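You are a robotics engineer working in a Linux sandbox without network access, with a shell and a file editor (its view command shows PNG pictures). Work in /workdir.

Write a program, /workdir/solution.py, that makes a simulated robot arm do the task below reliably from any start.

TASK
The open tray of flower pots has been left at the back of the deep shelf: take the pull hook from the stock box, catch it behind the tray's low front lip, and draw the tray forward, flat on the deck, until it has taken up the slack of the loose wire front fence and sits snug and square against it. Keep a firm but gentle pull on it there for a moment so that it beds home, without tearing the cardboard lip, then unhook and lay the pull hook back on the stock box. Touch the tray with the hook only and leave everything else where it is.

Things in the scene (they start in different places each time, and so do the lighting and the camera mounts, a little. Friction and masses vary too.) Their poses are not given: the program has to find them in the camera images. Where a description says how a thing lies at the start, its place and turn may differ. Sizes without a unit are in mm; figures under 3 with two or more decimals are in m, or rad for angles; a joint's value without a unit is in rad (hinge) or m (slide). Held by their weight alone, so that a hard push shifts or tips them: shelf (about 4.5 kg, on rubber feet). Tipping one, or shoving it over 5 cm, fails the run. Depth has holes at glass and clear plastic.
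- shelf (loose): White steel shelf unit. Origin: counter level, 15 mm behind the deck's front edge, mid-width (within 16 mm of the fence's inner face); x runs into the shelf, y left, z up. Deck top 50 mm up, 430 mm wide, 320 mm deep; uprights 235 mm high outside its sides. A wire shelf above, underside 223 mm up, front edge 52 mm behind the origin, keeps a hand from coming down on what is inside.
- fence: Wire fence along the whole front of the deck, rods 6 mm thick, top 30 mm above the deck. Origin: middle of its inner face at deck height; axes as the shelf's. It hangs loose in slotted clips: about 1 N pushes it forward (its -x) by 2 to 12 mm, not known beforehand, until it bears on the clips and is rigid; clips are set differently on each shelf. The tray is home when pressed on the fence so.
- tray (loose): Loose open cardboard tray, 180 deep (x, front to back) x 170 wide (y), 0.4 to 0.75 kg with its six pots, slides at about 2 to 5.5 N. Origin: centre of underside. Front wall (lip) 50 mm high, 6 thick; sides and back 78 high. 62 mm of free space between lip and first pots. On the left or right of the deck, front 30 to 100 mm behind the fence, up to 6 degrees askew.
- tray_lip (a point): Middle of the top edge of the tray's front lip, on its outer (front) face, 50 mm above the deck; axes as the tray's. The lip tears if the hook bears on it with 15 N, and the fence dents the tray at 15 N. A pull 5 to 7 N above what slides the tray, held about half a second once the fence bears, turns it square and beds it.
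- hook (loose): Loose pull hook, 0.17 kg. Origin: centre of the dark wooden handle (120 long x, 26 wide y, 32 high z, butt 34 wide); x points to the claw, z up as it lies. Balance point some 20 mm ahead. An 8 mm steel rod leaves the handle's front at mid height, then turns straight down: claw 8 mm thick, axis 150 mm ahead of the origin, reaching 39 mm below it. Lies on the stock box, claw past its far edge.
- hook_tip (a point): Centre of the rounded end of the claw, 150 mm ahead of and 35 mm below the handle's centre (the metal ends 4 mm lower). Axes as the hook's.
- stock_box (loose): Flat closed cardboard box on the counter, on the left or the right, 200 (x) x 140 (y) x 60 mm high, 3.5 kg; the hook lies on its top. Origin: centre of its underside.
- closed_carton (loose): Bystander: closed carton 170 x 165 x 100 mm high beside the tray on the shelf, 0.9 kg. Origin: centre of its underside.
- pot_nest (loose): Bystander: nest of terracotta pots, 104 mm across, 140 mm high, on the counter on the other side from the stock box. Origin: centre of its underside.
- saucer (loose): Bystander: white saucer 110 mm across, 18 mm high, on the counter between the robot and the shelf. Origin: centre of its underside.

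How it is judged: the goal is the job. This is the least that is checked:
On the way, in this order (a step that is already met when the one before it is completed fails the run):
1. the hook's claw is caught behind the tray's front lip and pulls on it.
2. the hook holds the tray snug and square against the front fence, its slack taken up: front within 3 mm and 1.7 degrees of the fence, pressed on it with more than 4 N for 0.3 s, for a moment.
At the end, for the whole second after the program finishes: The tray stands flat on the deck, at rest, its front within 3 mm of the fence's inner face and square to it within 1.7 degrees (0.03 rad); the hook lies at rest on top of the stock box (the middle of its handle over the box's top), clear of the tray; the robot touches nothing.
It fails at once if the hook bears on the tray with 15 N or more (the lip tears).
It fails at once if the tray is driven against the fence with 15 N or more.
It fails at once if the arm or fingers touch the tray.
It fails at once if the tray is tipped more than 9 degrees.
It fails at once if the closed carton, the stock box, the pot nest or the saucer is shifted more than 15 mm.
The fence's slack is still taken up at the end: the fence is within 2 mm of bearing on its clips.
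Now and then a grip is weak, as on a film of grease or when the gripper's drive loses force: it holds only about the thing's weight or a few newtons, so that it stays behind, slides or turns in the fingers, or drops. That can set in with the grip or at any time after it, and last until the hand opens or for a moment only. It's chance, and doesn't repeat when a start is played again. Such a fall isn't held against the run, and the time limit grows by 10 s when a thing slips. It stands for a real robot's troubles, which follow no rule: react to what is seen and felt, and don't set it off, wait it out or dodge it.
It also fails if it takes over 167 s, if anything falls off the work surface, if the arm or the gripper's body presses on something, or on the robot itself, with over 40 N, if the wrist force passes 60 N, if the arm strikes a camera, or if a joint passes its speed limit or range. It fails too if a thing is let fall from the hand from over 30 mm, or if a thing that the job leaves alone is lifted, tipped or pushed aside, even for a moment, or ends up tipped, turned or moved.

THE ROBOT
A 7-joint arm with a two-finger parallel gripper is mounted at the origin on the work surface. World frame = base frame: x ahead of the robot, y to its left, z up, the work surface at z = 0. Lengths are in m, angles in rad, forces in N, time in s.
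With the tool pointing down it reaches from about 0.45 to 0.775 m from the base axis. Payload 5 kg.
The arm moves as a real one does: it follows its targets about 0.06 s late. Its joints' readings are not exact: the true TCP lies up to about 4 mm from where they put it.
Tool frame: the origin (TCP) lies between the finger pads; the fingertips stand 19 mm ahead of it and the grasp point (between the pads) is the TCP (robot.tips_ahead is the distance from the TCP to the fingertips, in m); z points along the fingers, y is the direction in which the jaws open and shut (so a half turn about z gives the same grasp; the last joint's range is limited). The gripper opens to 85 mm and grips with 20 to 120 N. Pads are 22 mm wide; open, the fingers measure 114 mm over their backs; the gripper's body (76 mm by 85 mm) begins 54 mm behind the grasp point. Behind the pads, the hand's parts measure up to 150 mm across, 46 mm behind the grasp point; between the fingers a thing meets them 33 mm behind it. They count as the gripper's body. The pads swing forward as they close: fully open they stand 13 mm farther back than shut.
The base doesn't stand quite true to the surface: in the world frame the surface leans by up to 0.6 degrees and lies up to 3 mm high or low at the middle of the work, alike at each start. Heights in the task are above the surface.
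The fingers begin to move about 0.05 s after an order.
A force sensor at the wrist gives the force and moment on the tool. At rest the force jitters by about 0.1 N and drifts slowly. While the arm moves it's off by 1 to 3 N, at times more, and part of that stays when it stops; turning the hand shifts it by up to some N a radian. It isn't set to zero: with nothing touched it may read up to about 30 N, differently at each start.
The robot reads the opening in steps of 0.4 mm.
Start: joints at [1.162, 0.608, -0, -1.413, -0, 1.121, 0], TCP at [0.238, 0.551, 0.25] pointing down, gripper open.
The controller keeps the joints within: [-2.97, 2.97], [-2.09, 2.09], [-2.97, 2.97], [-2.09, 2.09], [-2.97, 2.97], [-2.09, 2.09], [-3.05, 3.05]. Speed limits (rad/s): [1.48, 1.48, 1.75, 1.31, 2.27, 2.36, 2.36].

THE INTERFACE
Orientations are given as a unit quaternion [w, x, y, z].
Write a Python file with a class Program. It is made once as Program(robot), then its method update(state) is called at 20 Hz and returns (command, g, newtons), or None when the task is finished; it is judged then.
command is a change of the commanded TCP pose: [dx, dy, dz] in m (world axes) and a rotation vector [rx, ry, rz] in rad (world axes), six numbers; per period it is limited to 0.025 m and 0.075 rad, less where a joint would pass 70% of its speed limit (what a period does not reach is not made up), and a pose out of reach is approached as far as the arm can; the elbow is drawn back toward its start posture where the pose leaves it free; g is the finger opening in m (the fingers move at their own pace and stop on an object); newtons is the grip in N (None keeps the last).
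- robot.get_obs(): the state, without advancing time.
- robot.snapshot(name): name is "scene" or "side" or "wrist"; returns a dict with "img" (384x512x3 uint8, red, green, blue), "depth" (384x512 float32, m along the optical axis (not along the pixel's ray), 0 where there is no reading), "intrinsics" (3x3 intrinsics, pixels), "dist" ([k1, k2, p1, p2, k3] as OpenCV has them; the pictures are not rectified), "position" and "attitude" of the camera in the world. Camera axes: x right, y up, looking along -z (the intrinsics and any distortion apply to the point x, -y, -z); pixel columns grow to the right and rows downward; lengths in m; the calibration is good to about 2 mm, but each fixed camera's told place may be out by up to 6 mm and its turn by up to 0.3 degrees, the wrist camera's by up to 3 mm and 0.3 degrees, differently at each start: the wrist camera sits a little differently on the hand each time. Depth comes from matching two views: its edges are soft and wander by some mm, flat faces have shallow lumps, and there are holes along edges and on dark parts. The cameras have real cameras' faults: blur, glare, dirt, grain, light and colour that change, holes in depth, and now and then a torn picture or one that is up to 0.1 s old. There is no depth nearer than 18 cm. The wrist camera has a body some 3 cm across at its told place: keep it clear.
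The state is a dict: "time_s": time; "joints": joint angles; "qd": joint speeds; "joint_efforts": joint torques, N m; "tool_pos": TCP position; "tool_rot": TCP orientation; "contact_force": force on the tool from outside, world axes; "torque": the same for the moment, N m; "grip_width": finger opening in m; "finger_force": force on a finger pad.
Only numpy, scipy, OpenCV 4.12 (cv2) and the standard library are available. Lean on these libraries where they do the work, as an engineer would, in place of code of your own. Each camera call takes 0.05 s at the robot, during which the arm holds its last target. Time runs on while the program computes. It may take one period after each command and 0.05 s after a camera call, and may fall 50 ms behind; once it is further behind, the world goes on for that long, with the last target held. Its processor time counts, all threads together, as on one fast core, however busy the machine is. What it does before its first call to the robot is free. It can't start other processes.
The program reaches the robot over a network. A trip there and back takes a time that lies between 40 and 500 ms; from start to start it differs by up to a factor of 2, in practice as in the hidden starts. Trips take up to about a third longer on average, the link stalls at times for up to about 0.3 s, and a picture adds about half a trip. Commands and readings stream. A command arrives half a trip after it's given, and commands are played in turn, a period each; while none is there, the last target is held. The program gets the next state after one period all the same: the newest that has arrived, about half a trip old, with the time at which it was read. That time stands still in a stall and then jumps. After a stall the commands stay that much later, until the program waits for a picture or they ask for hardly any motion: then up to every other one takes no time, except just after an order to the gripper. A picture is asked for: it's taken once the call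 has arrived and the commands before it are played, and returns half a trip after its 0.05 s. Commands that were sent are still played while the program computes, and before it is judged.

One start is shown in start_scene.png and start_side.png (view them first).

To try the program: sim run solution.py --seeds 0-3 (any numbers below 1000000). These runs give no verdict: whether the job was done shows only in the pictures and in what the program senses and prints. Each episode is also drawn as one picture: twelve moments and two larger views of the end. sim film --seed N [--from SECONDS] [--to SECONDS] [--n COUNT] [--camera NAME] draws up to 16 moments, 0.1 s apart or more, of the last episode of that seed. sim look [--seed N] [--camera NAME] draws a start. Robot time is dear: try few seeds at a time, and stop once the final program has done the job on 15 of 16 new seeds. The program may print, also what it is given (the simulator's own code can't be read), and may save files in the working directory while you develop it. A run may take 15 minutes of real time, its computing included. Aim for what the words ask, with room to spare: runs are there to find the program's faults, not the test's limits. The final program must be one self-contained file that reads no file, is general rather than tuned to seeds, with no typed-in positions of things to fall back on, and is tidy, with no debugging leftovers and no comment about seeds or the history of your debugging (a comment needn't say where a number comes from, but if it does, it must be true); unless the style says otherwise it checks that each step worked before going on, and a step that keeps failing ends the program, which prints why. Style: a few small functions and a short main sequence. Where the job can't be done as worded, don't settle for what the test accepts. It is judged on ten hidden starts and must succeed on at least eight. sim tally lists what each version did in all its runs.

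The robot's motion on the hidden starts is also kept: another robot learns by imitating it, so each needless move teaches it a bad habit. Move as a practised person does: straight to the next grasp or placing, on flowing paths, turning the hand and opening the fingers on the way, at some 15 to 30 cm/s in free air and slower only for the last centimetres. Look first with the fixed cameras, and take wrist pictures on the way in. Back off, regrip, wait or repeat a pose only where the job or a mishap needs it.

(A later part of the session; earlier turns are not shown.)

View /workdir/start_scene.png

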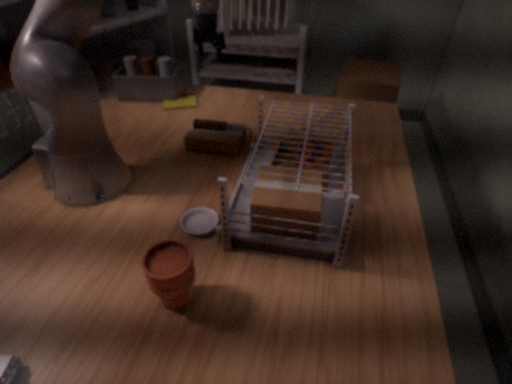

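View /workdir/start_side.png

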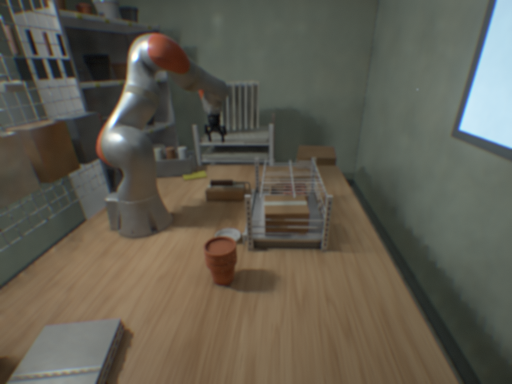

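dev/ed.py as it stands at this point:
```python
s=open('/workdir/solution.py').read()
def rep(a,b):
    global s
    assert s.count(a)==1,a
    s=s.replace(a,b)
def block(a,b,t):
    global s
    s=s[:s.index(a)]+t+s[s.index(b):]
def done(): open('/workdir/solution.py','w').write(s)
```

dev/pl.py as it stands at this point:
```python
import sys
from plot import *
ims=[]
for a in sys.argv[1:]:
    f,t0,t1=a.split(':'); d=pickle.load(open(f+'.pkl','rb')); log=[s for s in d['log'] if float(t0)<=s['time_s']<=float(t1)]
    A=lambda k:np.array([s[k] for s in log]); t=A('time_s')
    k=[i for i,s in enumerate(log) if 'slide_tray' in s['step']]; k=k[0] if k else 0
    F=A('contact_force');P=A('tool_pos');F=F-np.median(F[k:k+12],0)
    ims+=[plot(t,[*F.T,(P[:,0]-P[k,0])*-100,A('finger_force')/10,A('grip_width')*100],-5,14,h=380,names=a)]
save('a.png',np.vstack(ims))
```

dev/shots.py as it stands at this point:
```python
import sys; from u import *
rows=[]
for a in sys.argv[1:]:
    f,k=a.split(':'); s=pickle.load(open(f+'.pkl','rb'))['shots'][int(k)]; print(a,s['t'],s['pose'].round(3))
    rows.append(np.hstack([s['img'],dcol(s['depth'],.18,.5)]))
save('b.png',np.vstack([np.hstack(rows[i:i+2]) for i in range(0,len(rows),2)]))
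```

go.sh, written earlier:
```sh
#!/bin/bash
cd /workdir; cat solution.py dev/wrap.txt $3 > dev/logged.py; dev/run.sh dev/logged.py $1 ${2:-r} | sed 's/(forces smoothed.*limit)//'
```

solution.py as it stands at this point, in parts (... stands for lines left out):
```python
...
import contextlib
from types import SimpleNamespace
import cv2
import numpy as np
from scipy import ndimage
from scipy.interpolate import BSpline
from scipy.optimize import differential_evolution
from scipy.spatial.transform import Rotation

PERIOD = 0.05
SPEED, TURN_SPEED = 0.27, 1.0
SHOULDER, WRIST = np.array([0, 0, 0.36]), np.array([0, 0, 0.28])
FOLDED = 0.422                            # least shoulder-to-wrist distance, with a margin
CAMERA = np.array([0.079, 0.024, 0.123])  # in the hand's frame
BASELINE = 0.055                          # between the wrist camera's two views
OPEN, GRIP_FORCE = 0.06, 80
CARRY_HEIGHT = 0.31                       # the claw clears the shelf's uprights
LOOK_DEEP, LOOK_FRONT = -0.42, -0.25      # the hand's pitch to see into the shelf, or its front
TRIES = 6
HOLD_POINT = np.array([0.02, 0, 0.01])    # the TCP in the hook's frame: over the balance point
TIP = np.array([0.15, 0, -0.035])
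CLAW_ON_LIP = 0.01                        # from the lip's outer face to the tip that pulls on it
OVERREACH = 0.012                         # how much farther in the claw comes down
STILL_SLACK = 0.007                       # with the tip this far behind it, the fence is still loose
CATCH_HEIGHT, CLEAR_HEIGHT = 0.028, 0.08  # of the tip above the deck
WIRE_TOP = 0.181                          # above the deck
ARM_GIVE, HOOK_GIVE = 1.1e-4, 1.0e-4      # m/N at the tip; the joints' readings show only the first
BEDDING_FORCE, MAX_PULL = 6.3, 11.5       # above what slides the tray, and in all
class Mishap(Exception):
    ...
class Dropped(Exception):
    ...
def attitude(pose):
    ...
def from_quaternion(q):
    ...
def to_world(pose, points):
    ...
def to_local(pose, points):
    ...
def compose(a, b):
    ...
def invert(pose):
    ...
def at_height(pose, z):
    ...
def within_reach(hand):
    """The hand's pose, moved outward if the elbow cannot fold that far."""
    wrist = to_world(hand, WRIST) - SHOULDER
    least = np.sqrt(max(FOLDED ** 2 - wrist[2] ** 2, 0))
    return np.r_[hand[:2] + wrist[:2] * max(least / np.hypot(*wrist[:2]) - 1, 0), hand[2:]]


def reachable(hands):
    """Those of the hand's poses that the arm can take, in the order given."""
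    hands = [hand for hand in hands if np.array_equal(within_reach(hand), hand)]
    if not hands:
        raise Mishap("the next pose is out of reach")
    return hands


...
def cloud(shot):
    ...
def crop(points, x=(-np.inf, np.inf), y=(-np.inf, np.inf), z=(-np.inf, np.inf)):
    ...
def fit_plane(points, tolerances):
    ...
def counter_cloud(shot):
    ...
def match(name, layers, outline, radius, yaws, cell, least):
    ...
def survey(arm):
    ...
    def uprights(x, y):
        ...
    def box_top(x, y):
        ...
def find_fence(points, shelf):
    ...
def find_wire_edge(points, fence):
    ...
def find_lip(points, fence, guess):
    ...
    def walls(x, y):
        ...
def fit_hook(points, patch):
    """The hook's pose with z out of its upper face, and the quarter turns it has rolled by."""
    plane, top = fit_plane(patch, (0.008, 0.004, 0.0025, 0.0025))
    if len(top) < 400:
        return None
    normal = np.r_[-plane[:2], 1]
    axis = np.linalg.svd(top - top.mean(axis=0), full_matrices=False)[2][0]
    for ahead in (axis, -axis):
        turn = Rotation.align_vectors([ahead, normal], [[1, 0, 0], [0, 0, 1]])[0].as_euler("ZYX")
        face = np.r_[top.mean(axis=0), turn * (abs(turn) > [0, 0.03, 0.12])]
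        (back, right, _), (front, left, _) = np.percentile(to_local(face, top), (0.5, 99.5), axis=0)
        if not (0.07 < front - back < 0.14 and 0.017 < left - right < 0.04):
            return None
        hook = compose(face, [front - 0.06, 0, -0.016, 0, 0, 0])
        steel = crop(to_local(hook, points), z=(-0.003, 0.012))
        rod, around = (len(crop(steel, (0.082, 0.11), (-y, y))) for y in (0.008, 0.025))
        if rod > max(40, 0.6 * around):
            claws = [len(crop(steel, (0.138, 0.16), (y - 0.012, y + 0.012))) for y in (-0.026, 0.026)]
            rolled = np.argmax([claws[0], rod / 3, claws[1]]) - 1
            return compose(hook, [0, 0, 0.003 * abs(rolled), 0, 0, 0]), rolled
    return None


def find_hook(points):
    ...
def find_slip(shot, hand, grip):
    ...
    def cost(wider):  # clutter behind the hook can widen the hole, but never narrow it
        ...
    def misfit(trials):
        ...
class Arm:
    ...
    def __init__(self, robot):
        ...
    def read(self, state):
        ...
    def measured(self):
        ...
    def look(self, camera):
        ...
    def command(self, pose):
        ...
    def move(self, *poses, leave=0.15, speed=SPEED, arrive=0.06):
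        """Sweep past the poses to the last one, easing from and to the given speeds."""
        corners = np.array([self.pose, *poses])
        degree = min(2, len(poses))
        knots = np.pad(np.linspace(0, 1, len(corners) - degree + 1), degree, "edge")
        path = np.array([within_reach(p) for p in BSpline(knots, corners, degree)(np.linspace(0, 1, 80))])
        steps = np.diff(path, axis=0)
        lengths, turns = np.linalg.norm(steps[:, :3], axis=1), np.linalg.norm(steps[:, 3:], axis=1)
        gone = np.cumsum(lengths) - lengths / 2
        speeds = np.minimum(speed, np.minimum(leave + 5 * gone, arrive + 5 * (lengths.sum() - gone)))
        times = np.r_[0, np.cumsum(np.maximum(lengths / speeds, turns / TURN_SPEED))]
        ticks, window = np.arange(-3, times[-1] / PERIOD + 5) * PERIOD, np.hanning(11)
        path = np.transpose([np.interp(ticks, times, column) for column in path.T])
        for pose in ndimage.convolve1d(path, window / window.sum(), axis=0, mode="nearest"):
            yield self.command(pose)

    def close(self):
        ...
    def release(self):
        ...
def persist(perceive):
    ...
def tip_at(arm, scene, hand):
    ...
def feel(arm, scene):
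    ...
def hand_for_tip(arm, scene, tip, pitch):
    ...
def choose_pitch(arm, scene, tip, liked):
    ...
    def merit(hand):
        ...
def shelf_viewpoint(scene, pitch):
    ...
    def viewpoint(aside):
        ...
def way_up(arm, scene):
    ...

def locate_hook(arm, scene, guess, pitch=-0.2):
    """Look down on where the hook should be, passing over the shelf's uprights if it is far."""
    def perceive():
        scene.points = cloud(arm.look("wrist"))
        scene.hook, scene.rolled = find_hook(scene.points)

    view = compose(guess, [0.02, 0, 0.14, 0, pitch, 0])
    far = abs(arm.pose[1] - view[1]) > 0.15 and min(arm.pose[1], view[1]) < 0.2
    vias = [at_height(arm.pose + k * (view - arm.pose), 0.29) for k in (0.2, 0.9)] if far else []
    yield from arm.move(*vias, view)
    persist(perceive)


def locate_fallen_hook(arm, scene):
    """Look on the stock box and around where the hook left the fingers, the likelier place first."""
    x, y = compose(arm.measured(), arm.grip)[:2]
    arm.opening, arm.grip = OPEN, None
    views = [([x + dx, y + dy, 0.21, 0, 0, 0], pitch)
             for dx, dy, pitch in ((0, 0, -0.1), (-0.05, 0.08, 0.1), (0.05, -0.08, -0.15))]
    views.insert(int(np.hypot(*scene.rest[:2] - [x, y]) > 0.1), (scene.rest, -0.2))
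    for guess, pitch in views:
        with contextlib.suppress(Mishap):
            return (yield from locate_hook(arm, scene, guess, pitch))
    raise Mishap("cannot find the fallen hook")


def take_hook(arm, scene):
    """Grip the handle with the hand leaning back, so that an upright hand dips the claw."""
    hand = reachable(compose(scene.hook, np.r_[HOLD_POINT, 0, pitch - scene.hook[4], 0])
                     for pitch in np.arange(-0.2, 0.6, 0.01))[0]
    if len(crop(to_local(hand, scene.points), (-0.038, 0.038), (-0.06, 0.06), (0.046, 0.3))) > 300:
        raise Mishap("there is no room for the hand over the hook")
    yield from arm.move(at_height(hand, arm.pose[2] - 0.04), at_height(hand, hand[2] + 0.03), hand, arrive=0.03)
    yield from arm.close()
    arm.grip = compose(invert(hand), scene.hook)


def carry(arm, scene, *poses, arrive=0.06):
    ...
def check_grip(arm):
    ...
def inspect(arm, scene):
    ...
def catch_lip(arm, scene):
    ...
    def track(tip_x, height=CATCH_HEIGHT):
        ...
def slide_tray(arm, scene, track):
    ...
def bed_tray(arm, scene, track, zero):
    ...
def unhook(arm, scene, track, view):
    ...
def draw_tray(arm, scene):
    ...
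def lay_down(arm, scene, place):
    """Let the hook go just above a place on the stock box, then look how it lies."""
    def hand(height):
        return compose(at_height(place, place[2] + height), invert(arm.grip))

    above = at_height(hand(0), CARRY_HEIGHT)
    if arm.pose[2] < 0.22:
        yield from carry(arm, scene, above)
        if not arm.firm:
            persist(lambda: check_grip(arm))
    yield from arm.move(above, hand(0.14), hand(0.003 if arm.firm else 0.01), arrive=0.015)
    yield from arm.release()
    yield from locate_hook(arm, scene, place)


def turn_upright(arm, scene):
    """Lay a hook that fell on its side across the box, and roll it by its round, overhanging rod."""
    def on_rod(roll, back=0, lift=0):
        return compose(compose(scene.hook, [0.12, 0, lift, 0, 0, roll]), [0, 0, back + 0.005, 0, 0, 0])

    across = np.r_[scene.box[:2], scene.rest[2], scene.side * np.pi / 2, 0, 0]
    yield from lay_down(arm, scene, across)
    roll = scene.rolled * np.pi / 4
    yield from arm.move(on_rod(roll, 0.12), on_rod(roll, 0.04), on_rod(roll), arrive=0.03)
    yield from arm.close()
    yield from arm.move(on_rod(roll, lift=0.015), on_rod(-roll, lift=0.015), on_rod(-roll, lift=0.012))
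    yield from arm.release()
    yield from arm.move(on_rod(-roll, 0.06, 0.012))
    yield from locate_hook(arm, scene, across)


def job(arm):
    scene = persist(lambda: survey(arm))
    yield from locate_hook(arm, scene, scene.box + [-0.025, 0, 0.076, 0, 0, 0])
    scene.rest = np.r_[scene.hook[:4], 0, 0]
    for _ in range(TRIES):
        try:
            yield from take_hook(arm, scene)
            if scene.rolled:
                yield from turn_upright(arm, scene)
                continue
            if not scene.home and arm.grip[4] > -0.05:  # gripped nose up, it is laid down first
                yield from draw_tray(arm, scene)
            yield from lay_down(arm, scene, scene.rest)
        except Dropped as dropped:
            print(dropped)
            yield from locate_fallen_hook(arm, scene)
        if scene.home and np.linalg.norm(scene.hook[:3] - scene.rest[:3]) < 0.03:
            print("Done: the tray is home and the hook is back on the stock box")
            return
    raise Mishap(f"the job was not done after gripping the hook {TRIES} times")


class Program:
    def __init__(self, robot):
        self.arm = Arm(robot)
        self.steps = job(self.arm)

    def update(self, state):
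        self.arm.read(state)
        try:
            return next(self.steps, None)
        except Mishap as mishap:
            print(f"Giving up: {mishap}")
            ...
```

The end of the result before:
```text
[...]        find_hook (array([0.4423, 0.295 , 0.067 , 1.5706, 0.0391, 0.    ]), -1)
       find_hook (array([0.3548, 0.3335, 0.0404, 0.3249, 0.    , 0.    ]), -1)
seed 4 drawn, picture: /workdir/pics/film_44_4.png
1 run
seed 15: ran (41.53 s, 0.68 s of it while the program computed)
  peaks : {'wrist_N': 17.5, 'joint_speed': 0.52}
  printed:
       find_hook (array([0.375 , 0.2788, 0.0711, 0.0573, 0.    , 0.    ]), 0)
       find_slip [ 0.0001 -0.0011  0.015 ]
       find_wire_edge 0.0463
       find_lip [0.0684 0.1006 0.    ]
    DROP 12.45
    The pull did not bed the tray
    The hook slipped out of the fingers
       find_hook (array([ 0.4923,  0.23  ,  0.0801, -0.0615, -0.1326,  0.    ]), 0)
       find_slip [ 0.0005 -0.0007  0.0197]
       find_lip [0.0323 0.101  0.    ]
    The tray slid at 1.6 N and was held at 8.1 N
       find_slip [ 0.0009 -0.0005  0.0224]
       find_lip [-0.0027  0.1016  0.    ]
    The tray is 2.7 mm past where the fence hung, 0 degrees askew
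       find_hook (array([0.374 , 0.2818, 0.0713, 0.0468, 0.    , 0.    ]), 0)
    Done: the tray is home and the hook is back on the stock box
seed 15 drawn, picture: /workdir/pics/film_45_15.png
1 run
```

```bash
cd /workdir; sim film --seed 4 --from 26 --to 37.7 --n 16 --camera wrist; ls -t pics | head -2; cp pics/$(ls -t pics | head -1) dev/c.png
```

View /workdir/dev/c.png

```text
picture: /workdir/pics/part_1_4.png
part_1_4.png
film_45_15.png
```

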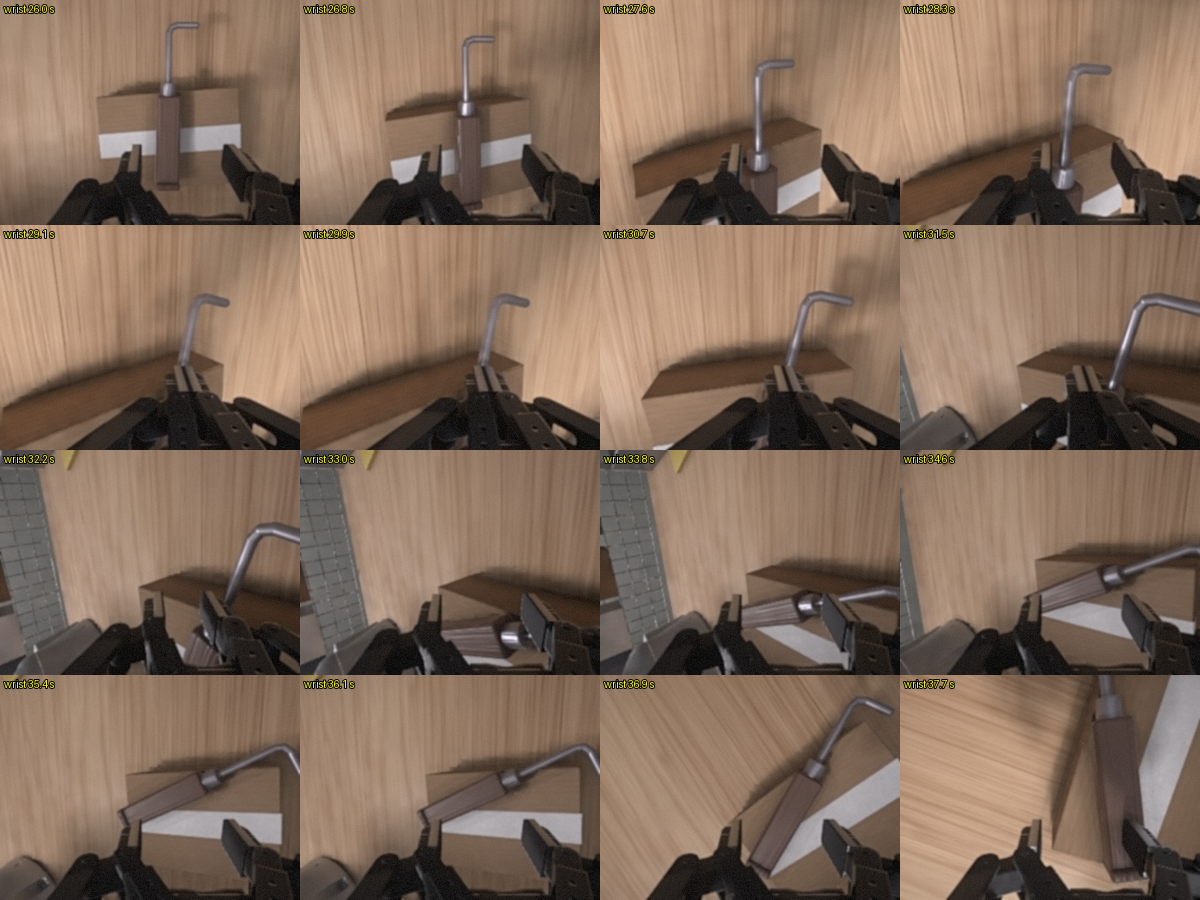

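```bash
cd /workdir/dev; python3 - <<'E'
from ed import *
rep('''def reachable(''','''def joint_angles(hands):
    """The joints' angles for poses of the hand, with the elbow upright."""
    turns = Rotation.from_euler("ZYX", hands[:, 3:])
    x, y, z = (hands[:, :3] + turns.apply(WRIST) - SHOULDER).T
    base, lean = np.arctan2(y, x), np.arctan2(np.hypot(x, y), z)
    half_bend = np.arccos(np.minimum(np.sqrt(x ** 2 + y ** 2 + z ** 2) / STRETCHED, 1))
    forearm = Rotation.from_euler("ZY", np.c_[base, lean + half_bend - np.pi])
    wrist = np.unwrap((forearm.inv() * turns).as_euler("ZYZ"), axis=0)
    return np.c_[base, lean - half_bend, 0 * base, -2 * half_bend, wrist * [-1, 1, -1]]


def reachable(''')
rep("FOLDED = 0.422                            # least shoulder-to-wrist distance, with a margin","FOLDED, STRETCHED = 0.422, 0.82           # shoulder to wrist: the least with a margin, the most")
rep("SPEED, TURN_SPEED = 0.27, 1.0\n","SPEED, TURN_SPEED = 0.27, 1.0\nJOINT_SPEEDS = 0.55 * np.array([1.48, 1.48, 1.75, 1.31, 2.27, 2.36, 2.36])\n")
rep("        times = np.r_[0, np.cumsum(np.maximum(lengths / speeds, turns / TURN_SPEED))]","""        swings = abs(np.diff(joint_angles(path), axis=0))
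        times = np.r_[0, np.c_[lengths / speeds, turns / TURN_SPEED, swings / JOINT_SPEEDS].max(axis=1).cumsum()]""")
rep('''        steel = crop(to_local(hook, points), z=(-0.003, 0.012))
''','''        local = to_local(hook, points)
        flanks = sum(len(crop(local, (-0.04, 0.05), (y - 0.008, y + 0.008), (0.008, 0.06))) for y in (-0.03, 0.03))
        steel = crop(local, z=(-0.003, 0.012))
''')
rep("if rod > max(40, 0.6 * around):","if flanks < 0.12 * len(top) and rod > max(40, 0.6 * around):")
done()
E
cat > t4.py <<'E'
import sys,pickle,glob; sys.path.insert(0,'..')
from solution import *
np.set_printoptions(precision=2,suppress=True,linewidth=200)
lim=JOINT_SPEEDS/.55
for f in sys.argv[1:]:
    d=pickle.load(open(f,'rb')); L=d['log']; C=np.array([s['cmd'] for s in L]); q=joint_angles(C)
    v=abs(np.diff(q,axis=0))/.05/lim; a=abs(np.array([s['qd'] for s in L]))/lim; am=ndimage.median_filter(a,(5,1))
    print(f,'model',v.max(0),'real',am.max(0),L[am.max(1).argmax()]['step'][1:-1],'q4',round(min(s['joints'][3] for s in L),3),'err',round(max(np.abs(s['err']).max() for s in d['shots'])*1000,2),(q[-1]-L[-1]['joints']) if len(sys.argv)<3 else '')
E
python3 t4.py r?.pkl r1?.pkl db15.pkl; python3 t4.py r2.pkl
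python3 -c "
import sys,pickle,glob; sys.path.insert(0,'..')
from solution import *
for f in sorted(glob.glob('r*.pkl')+glob.glob('d*.pkl')):
    o=[]
    for s in pickle.load(open(f,'rb'))['shots']:
        if s['name']=='wrist' and s['grip'] is None:
            try: o.append(round(float(find_hook(cloud(s))[0][2]),3))
            except Mishap: o.append(None)
    print(f,o)
"
```

```text
r0.pkl model [0.48 0.43 0.   0.47 0.24 0.32 0.44] real [0.42 0.41 0.17 0.45 0.24 0.31 0.44] ['draw_tray', 'catch_lip'] q4 -2.061 err 0.1 
r1.pkl model [0.5  0.4  0.   0.52 0.31 0.28 0.41] real [0.45 0.38 0.19 0.5  0.26 0.28 0.38] ['locate_hook'] q4 -2.063 err 0.08 
r2.pkl model [0.65 0.41 0.   0.42 0.36 0.28 0.65] real [0.49 0.41 0.23 0.36 0.33 0.28 0.62] ['draw_tray', 'catch_lip'] q4 -2.065 err 0.06 
r3.pkl model [0.49 0.5  0.   0.68 0.3  0.32 0.46] real [0.44 0.39 0.21 0.47 0.22 0.28 0.41] ['locate_hook'] q4 -2.063 err 0.1 
r4.pkl model [0.43 0.41 0.   0.56 0.11 0.35 0.3 ] real [0.38 0.39 0.16 0.54 0.12 0.35 0.3 ] ['draw_tray', 'catch_lip'] q4 -2.026 err 0.1 
r5.pkl model [0.65 0.4  0.   0.51 0.41 0.29 0.65] real [0.43 0.38 0.29 0.5  0.37 0.29 0.67] ['draw_tray', 'catch_lip'] q4 -2.065 err 0.07 
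r9.pkl model [0.61 0.44 0.   0.54 0.41 0.31 0.65] real [0.41 0.41 0.18 0.54 0.37 0.3  0.54] ['draw_tray', 'catch_lip'] q4 -2.061 err 0.11 
r10.pkl model [0.45 0.42 0.   0.52 0.23 0.32 0.42] real [0.39 0.38 0.18 0.51 0.18 0.33 0.38] ['locate_hook'] q4 -2.062 err 0.08 
r11.pkl model [0.52 0.43 0.   0.41 0.41 0.33 0.55] real [0.4  0.41 0.17 0.37 0.35 0.33 0.51] ['draw_tray', 'catch_lip'] q4 -2.038 err 0.05 
r12.pkl model [0.64 0.43 0.   0.44 0.46 0.36 0.68] real [0.44 0.42 0.22 0.44 0.4  0.33 0.65] ['draw_tray', 'catch_lip'] q4 -2.051 err 0.06 
r13.pkl model [0.48 0.43 0.   0.51 0.24 0.33 0.44] real [0.4  0.42 0.16 0.35 0.22 0.33 0.42] ['draw_tray', 'catch_lip'] q4 -2.059 err 0.1 
r14.pkl model [0.49 0.43 0.   0.51 0.26 0.29 0.46] real [0.42 0.41 0.26 0.5  0.26 0.29 0.46] ['locate_hook'] q4 -2.063 err 0.1 
r15.pkl model [0.33 0.38 0.   0.64 0.3  0.28 0.35] real [0.38 0.36 0.17 0.64 0.19 0.29 0.29] ['lay_back'] q4 -2.016 err 0.11 
db15.pkl model [0.37 0.41 0.   0.52 0.36 0.33 0.4 ] real [0.44 0.36 0.18 0.51 0.29 0.32 0.35] ['lay_down'] q4 -2.016 err 0.13 
r2.pkl model [0.65 0.41 0.   0.42 0.36 0.28 0.65] real [0.49 0.41 0.23 0.36 0.33 0.28 0.62] ['draw_tray', 'catch_lip'] q4 -2.065 err 0.06 [ 0.02 -0.18 -0.03  0.05  0.09  0.22 -0.08]
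da10.pkl [0.068, None, None, None, 0.068, 0.068]
db15.pkl [0.071, 0.08, 0.071]
dc4.pkl [0.067, 0.03, 0.066, 0.067, 0.066, 0.066]
r0.pkl [0.07, 0.07, 0.07, 0.07]
r1.pkl [0.068, 0.068, 0.068, 0.068, 0.068]
r10.pkl [0.068, 0.068]
r11.pkl [0.067, 0.067]
r12.pkl [0.071, 0.071]
r13.pkl [0.069, 0.069]
r14.pkl [0.068, 0.068]
r15.pkl [0.071, 0.071]
r2.pkl [0.069, 0.069]
r3.pkl [0.07, 0.07]
r4.pkl [0.067, 0.067, 0.067, 0.067]
r5.pkl [0.068, 0.068, 0.068, 0.068, 0.068]
r9.pkl [0.07, 0.07, 0.07, 0.07]
```

```bash
cd /workdir/dev; ./go.sh 3-4 dc dev/dropC.txt; python3 t4.py dc3.pkl dc4.pkl
```

```text
seed 3: ran (101.74 s, 0.96 s of it while the program computed)
  peaks : {'wrist_N': 13.01, 'joint_speed': 0.55}
  printed:
       find_hook (array([ 0.48  , -0.305 ,  0.0698,  0.0716,  0.    ,  0.    ]), 0)
       find_slip [ 0.0002 -0.003  -0.0249]
       find_wire_edge 0.0453
       find_lip [ 0.0385 -0.1024 -0.0698]
    DROP 11.7167
    The hook slipped out of the fingers
    Looking again: cannot see the hook
    Looking again: cannot see the hook
    Looking again: cannot see the hook
    Looking again: cannot see the hook
       find_hook (array([ 0.3813,  0.0435,  0.0221, -1.1575, -0.1465,  0.    ]), 0)
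    The grip is weak: letting go to grip again
       find_hook (array([ 0.3786,  0.0409,  0.0215, -1.15  , -0.1344,  0.    ]), 0)
       find_hook (array([ 0.4788, -0.303 ,  0.0704,  0.0511,  0.    ,  0.    ]), 0)
       find_slip [ 0.     -0.0015 -0.0017]
       find_lip [ 0.0386 -0.1012 -0.0698]
    The pull did not bed the tray
       find_slip [ 0.0001 -0.0013  0.0007]
       find_lip [ 0.0386 -0.1015 -0.0698]
    The tray is -38.6 mm past where the fence hung, -4 degrees askew
       find_hook (array([ 0.4792, -0.3041,  0.0703,  0.0773,  0.    ,  0.    ]), 0)
       find_slip [ 0.0008 -0.0012  0.0026]
       find_lip [ 0.0388 -0.1012 -0.0698]
    The pull did not bed the tray
       find_slip [ 0.0007 -0.0017 -0.0039]
       find_lip [ 0.0371 -0.102  -0.0698]
    The tray is -37.1 mm past where the fence hung, -4 degrees askew
       find_hook (array([ 0.4803, -0.304 ,  0.0703,  0.0697,  0.    ,  0.    ]), 0)
       find_slip [ 0.0002 -0.0018 -0.011 ]
       find_lip [ 0.0376 -0.1015 -0.0698]
seed 4: ran (101.97 s, 1.05 s of it while the program computed)
  peaks : {'wrist_N': 51.95, 'joint_speed': 0.55}
  printed:
       find_hook (array([0.4429, 0.2971, 0.0671, 0.0748, 0.    , 0.    ]), 0)
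       find_slip [ 0.0002 -0.001   0.0109]
       find_wire_edge 0.0483
       find_lip [ 0.0862 -0.1063 -0.0698]
    DROP 11.2417
    The hook slipped out of the fingers
       find_hook (array([ 0.4259, -0.1896,  0.0214,  0.2921, -0.1851,  0.    ]), -1)
       find_hook (array([0.4422, 0.2951, 0.0677, 1.577 , 0.    , 0.    ]), 0)
       find_hook (array([0.4422, 0.2956, 0.0676, 1.595 , 0.    , 0.    ]), 0)
       find_slip [ 0.0003 -0.0008  0.0088]
       find_lip [ 0.0861 -0.1071 -0.0524]
    The pull did not bed the tray
       find_slip [ 0.0002 -0.0009  0.0096]
       find_lip [ 0.0863 -0.1066 -0.0524]
    The tray is -86.3 mm past where the fence hung, -3 degrees askew
       find_hook (array([0.4428, 0.2972, 0.0674, 0.0748, 0.    , 0.    ]), 0)
       find_slip [ 0.     -0.0013  0.0113]
       find_lip [ 0.0862 -0.106  -0.0524]
    The pull did not bed the tray
       find_slip [ 0.0001 -0.0012  0.0103]
       find_lip [ 0.0864 -0.1061 -0.0524]
    The tray is -86.4 mm past where the fence hung, -3 degrees askew
       find_hook (array([0.4428, 0.2976, 0.0674, 0.0853, 0.    , 0.    ]), 0)
       find_slip [ 0.0003 -0.0008  0.0163]
       find_lip [ 0.0863 -0.1068 -0.0524]
seed 3 drawn, picture: /workdir/pics/film_47_3.png
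seed 4 drawn, picture: /workdir/pics/film_47_4.png
2 run
dc3.pkl model [0.48 0.51 0.   0.55 0.31 0.33 0.49] real [0.44 0.5  0.24 0.55 0.3  0.32 0.48] ['lay_down'] q4 -2.063 err 0.1 
dc4.pkl model [0.44 0.4  0.   0.55 0.25 0.37 0.4 ] real [0.47 0.39 0.16 0.52 0.15 0.33 0.35] ['draw_tray', 'catch_lip'] q4 -2.025 err 0.12
```

```bash
cd /workdir/dev; python3 pl.py dc4:10:62 dc3:35:75; python3 shots.py dc4:4 dc4:5 dc4:6 dc3:4; python3 -c "
import sys,pickle; sys.path.insert(0,'..')
from solution import *
np.set_printoptions(precision=3,suppress=True,linewidth=200)
d=pickle.load(open('dc4.pkl','rb')); p=None
for s in d['log']:
    if s['step']!=p: print(round(s['time_s'],1),s['step'][1:],s['cmd'],s['tool_pos']); p=s['step']
" | head -32
```

View /workdir/dev/a.png

View /workdir/dev/b.png

```text
dc4:4 14.9417 [ 0.52  -0.179  0.35   0.    -0.1    0.   ]
dc4:5 25.8 [ 0.443  0.314  0.207  1.571 -0.2    0.   ]
dc4:6 33.125 [ 0.443  0.314  0.207  1.571 -0.2    0.   ]
dc3:4 14.9333 [ 0.501 -0.062  0.35   0.    -0.1    0.   ]
0.0 ['locate_hook', 'move'] [ 0.239  0.55   0.25   1.162 -0.     0.   ] [0.238 0.551 0.25 ]
3.4 ['take_hook', 'move'] [ 0.438  0.295  0.216  0.07  -0.2    0.   ] [0.4   0.344 0.223]
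5.6 ['take_hook', 'close'] [ 0.463  0.299  0.077  0.075 -0.2    0.   ] [0.461 0.298 0.144]
6.6 ['draw_tray', 'carry'] [ 0.463  0.299  0.077  0.075 -0.2    0.   ] [0.463 0.299 0.077]
9.2 ['draw_tray', 'catch_lip', 'move'] [ 0.499 -0.016  0.305 -0.07  -0.42  -0.   ] [0.482 0.131 0.304]
12.5 ['locate_fallen_hook', 'locate_hook', 'move'] [ 0.565 -0.183  0.134 -0.073 -0.05   0.   ] [ 0.522 -0.18   0.188]
13.9 ['take_hook', 'move'] [ 0.52  -0.179  0.35   0.001 -0.1    0.   ] [ 0.545 -0.181  0.234]
17.1 ['take_hook', 'close'] [ 0.443 -0.184  0.035  0.292 -0.2    0.   ] [ 0.443 -0.184  0.082]
17.9 ['turn_upright', 'lay_down', 'carry'] [ 0.443 -0.184  0.035  0.292 -0.2    0.   ] [ 0.443 -0.184  0.035]
21.3 ['turn_upright', 'lay_down', 'move'] [ 0.443  0.314  0.31   1.571 -0.015 -0.   ] [0.443 0.18  0.309]
23.1 ['turn_upright', 'lay_down', 'release'] [ 0.443  0.314  0.08   1.571 -0.015 -0.   ] [0.443 0.314 0.116]
23.9 ['turn_upright', 'lay_down', 'locate_hook', 'move'] [ 0.443  0.314  0.08   1.571 -0.015 -0.   ] [0.443 0.314 0.08 ]
24.8 ['turn_upright', 'move'] [ 0.443  0.314  0.207  1.571 -0.2    0.   ] [0.443 0.314 0.11 ]
27.2 ['turn_upright', 'close'] [0.441 0.415 0.073 1.577 0.    0.   ] [0.441 0.415 0.122]
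28.3 ['turn_upright', 'move'] [0.441 0.415 0.073 1.577 0.    0.   ] [0.442 0.415 0.073]
29.1 ['turn_upright', 'release'] [0.441 0.415 0.085 1.577 0.    0.   ] [0.442 0.415 0.073]
30.1 ['turn_upright', 'move'] [0.441 0.415 0.085 1.577 0.    0.   ] [0.442 0.415 0.085]
31.0 ['turn_upright', 'locate_hook', 'move'] [ 0.442  0.415  0.145  1.577 -0.     0.   ] [0.441 0.415 0.085]
32.1 ['take_hook', 'move'] [ 0.443  0.314  0.207  1.571 -0.2    0.   ] [0.442 0.399 0.155]
34.2 ['take_hook', 'close'] [ 0.442  0.316  0.078  1.595 -0.2    0.   ] [0.443 0.315 0.182]
35.3 ['draw_tray', 'carry'] [ 0.442  0.316  0.078  1.595 -0.2    0.   ] [0.442 0.316 0.078]
38.5 ['draw_tray', 'catch_lip', 'move'] [ 0.499 -0.018  0.305 -0.07  -0.42  -0.   ] [0.485 0.062 0.306]
41.8 ['draw_tray', 'slide_tray'] [ 0.565 -0.184  0.133 -0.073 -0.05   0.   ] [ 0.562 -0.184  0.163]
44.0 ['draw_tray', 'bed_tray'] [ 0.464 -0.177  0.133 -0.073 -0.05   0.   ] [ 0.482 -0.178  0.133]
52.9 ['draw_tray', 'unhook', 'move'] [ 0.444 -0.175  0.133 -0.073 -0.05   0.   ] [ 0.446 -0.176  0.133]
55.1 ['lay_down', 'move'] [ 0.499 -0.018  0.305 -0.07  -0.42  -0.   ] [ 0.472 -0.123  0.325]
58.8 ['lay_down', 'release'] [ 0.463  0.299  0.08   0.075 -0.2    0.   ] [0.463 0.299 0.125]
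59.7 ['lay_down', 'locate_hook', 'move'] [ 0.463  0.299  0.08   0.075 -0.2    0.   ] [0.463 0.299 0.08 ]
60.6 ['take_hook', 'move'] [ 0.463  0.299  0.207  0.075 -0.2    0.   ] [0.463 0.298 0.088]
62.8 ['take_hook', 'close'] [ 0.463  0.299  0.077  0.075 -0.2    0.   ] [0.463 0.299 0.144]
63.9 ['draw_tray', 'carry'] [ 0.463  0.299  0.077  0.075 -0.2    0.   ] [0.463 0.299 0.078]
66.7 ['draw_tray', 'catch_lip', 'move'] [ 0.499 -0.018  0.305 -0.07  -0.42  -0.   ] [0.487 0.084 0.305]
```

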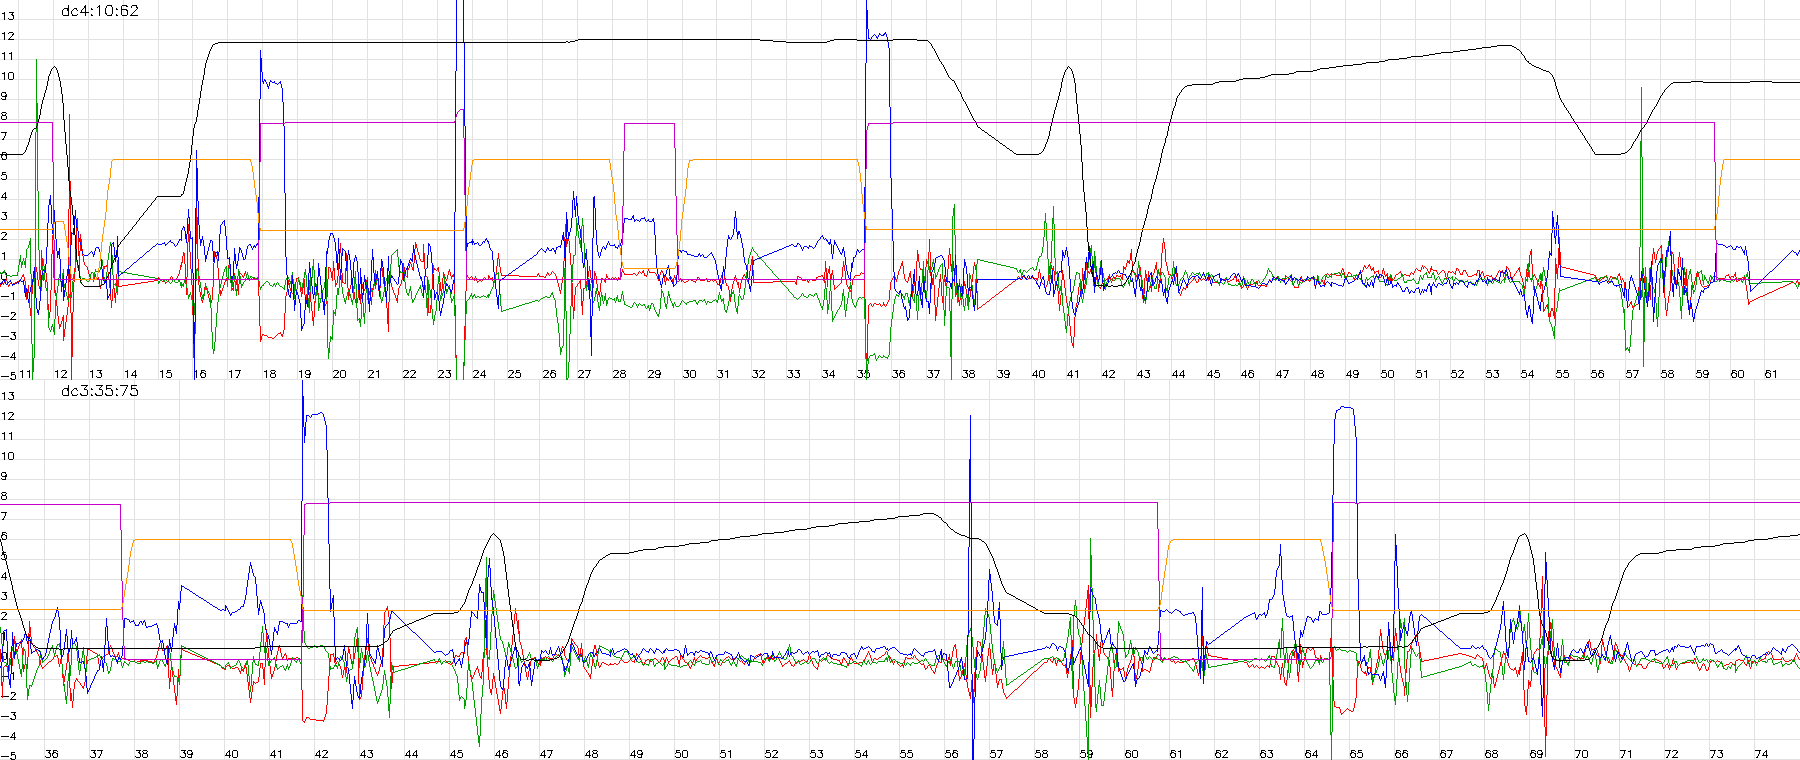

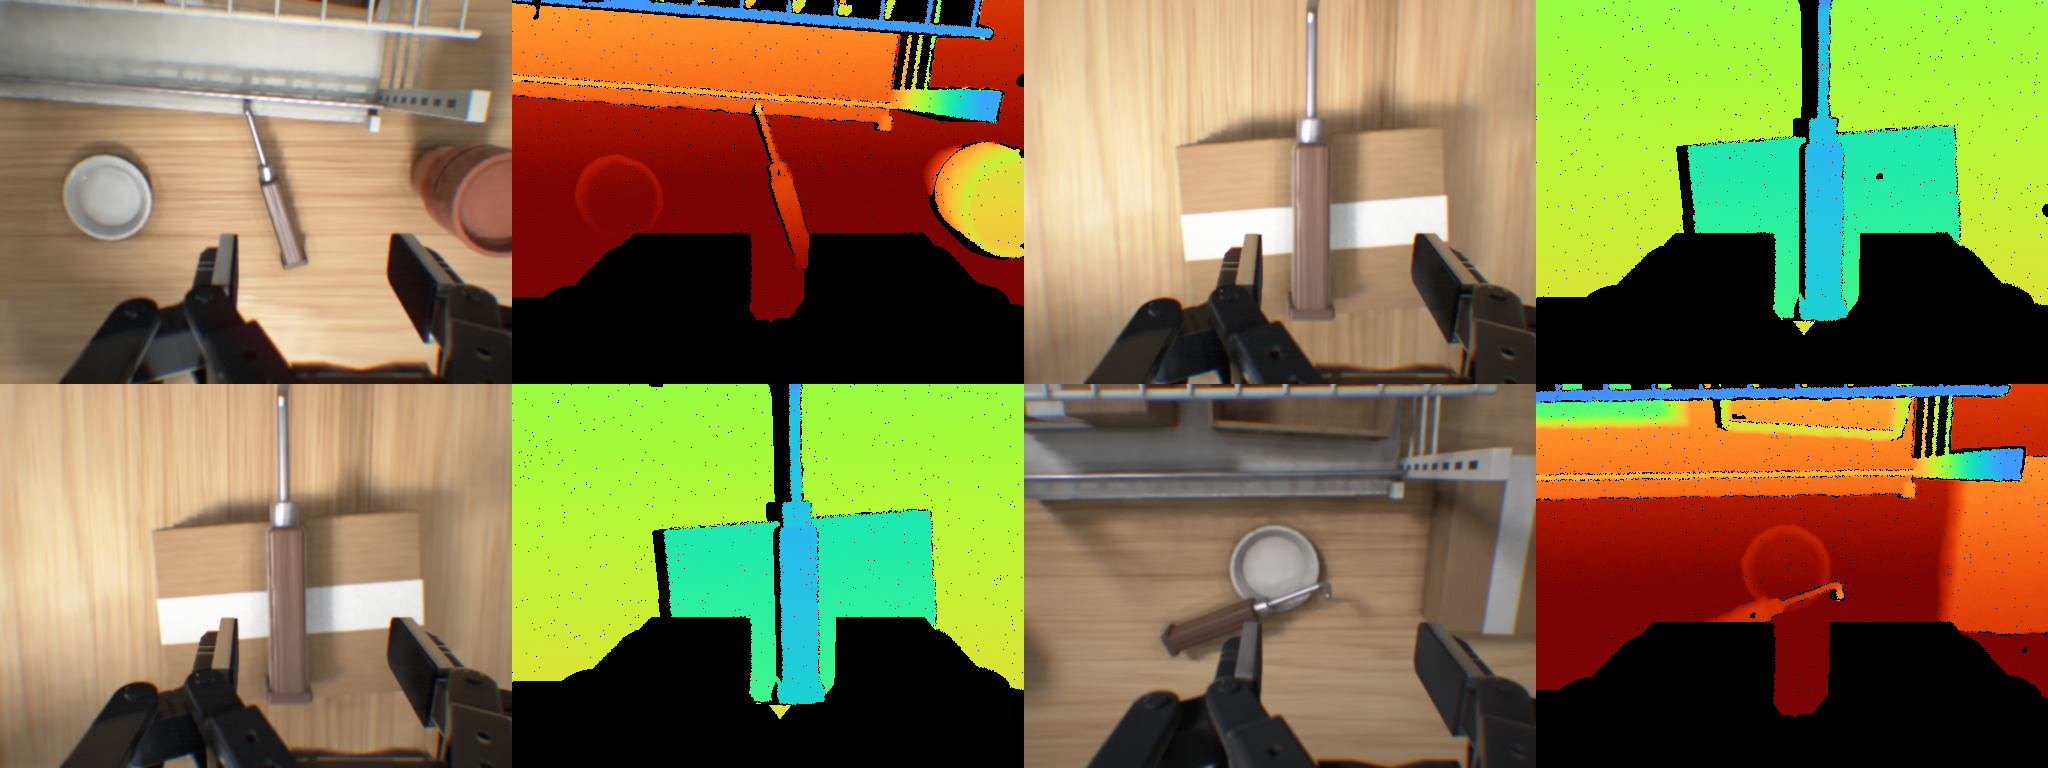

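```bash
cd /workdir/dev; python3 - <<'E'
from ed import *
block("            claws = [","    return None\n\n\ndef find_hook",'''            claws = [len(crop(local, (0.136, 0.162), (y - 0.013, y + 0.013), (z - 0.013, z + 0.013)))
                     for y, z in ((-0.026, 0.008), (0.026, 0.008), (0, 0.026))]
            return hook, np.argmax([claws[0], rod / 4, *claws[1:]]) - 1
''')
rep('''        scene.hook, scene.rolled = find_hook(scene.points)
''','''        scene.hook, scene.rolled = find_hook(scene.points)
        scene.in_place = np.linalg.norm(scene.hook[:3] - guess[:3]) < 0.015
        scene.ready = scene.in_place and not scene.rolled
''')
rep("compose(guess, [0.02, 0, 0.14,","compose(guess, [0.035, 0, 0.14,")
rep("views.insert(int(np.hypot(*scene.rest[:2] - [x, y]) > 0.1), (scene.rest, -0.2))","views.insert(0 if np.linalg.norm(scene.rest[:2] - [x, y]) < 0.1 else len(views), (scene.rest, -0.2))")
rep("    hand = reachable(compose(scene.hook, np.r_[HOLD_POINT, 0,","    point = HOLD_POINT + [0, 0, 0 if scene.ready else 0.004]  # on its side the handle is lower\n    hand = reachable(compose(scene.hook, np.r_[point, 0,")
rep("hand(0.003 if arm.firm else 0.01)","hand(0.003 if arm.firm and scene.ready else 0.01)")
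block("def turn_upright","class Program",'''def turn_upright(arm, scene):
    """Lay a hook that fell across the box, and roll it claw down by its round, overhanging rod."""
    def on_rod(roll, back=0, lift=0):
        return compose(compose(scene.hook, [0.115, 0, 0.0015 + lift, 0, 0, roll]), [0, 0, 0.005 + back, 0, 0, 0])

    across = np.r_[scene.box[:2], scene.rest[2], scene.side * np.pi / 2, 0, 0]
    yield from lay_down(arm, scene, across)
    for _ in range(3):
        if not (scene.rolled and scene.in_place):
            return
        roll = np.sign(scene.rolled) * np.pi / 4
        yield from arm.move(on_rod(roll, 0.12), on_rod(roll, 0.04), on_rod(roll), arrive=0.03)
        yield from arm.close()
        if arm.firm:
            yield from arm.move(on_rod(roll, lift=0.016), on_rod(-roll, lift=0.016), on_rod(-roll, lift=0.008))
            roll = -roll
        yield from arm.release()
        yield from arm.move(on_rod(roll, 0.07, 0.008), arrive=SPEED)
        yield from locate_hook(arm, scene, across)


def job(arm):
    scene = persist(lambda: survey(arm))
    yield from locate_hook(arm, scene, scene.box + [-0.03, 0, 0.076, 0, 0, 0])
    scene.rest, scene.ready = np.r_[scene.hook[:4], 0, 0], True
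    for _ in range(TRIES):
        try:
            yield from take_hook(arm, scene)
            if not (scene.home or scene.ready):
                yield from turn_upright(arm, scene)
                continue
            if not scene.home:
                yield from draw_tray(arm, scene)
            yield from lay_down(arm, scene, scene.rest)
        except Dropped as dropped:
            print(dropped)
            yield from locate_fallen_hook(arm, scene)
        if scene.home and scene.in_place:
            print("Done: the tray is home and the hook is back on the stock box")
            return
    raise Mishap(f"the job was not done after gripping the hook {TRIES} times")


''')
done()
E
sed -i 's/>100/>120/' wrap.txt; ./go.sh 4 dc dev/dropC.txt; python3 t4.py dc4.pkl
```

```text
seed 4: ran (79.0 s, 0.65 s of it while the program computed)
  peaks : {'wrist_N': 13.32, 'joint_speed': 0.67}
  printed:
       find_hook (array([0.4428, 0.2973, 0.0671, 0.0735, 0.    , 0.    ]), 0)
       find_slip [ 0.0004 -0.0007  0.0175]
       find_wire_edge 0.0482
       find_lip [ 0.0859 -0.1075 -0.0524]
    DROP 11.2417
    The hook slipped out of the fingers
       find_hook (array([ 0.4259, -0.1896,  0.0185,  0.2353, -0.1888,  0.    ]), -1)
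       find_hook (array([0.4374, 0.296 , 0.0677, 1.5669, 0.    , 0.    ]), 2)
       find_hook (array([0.4339, 0.2995, 0.0638, 1.5646, 0.0415, 0.    ]), 1)
       find_hook (array([0.4331, 0.3006, 0.0676, 1.6117, 0.    , 0.    ]), 0)
       find_slip [ 0.0003 -0.0006  0.0134]
       find_lip [ 0.0853 -0.107  -0.0524]
    The tray slid at 2.2 N and was held at 10.4 N
       find_slip [ 0.0003 -0.0006  0.0128]
       find_lip [-0.0074 -0.1056  0.    ]
    The tray is 7.4 mm past where the fence hung, 0 degrees askew
       find_hook (array([0.443 , 0.2982, 0.0674, 0.0499, 0.    , 0.    ]), 0)
    Done: the tray is home and the hook is back on the stock box
seed 4 drawn, picture: /workdir/pics/film_48_4.png
1 run
dc4.pkl model [0.44 0.4  0.   0.55 0.55 0.44 0.56] real [0.65 0.51 0.42 0.55 0.21 0.44 0.33] ['turn_upright', 'locate_hook'] q4 -2.025 err 0.09 [-0.   -0.19 -0.01  0.08  0.09  0.26 -0.11]
```

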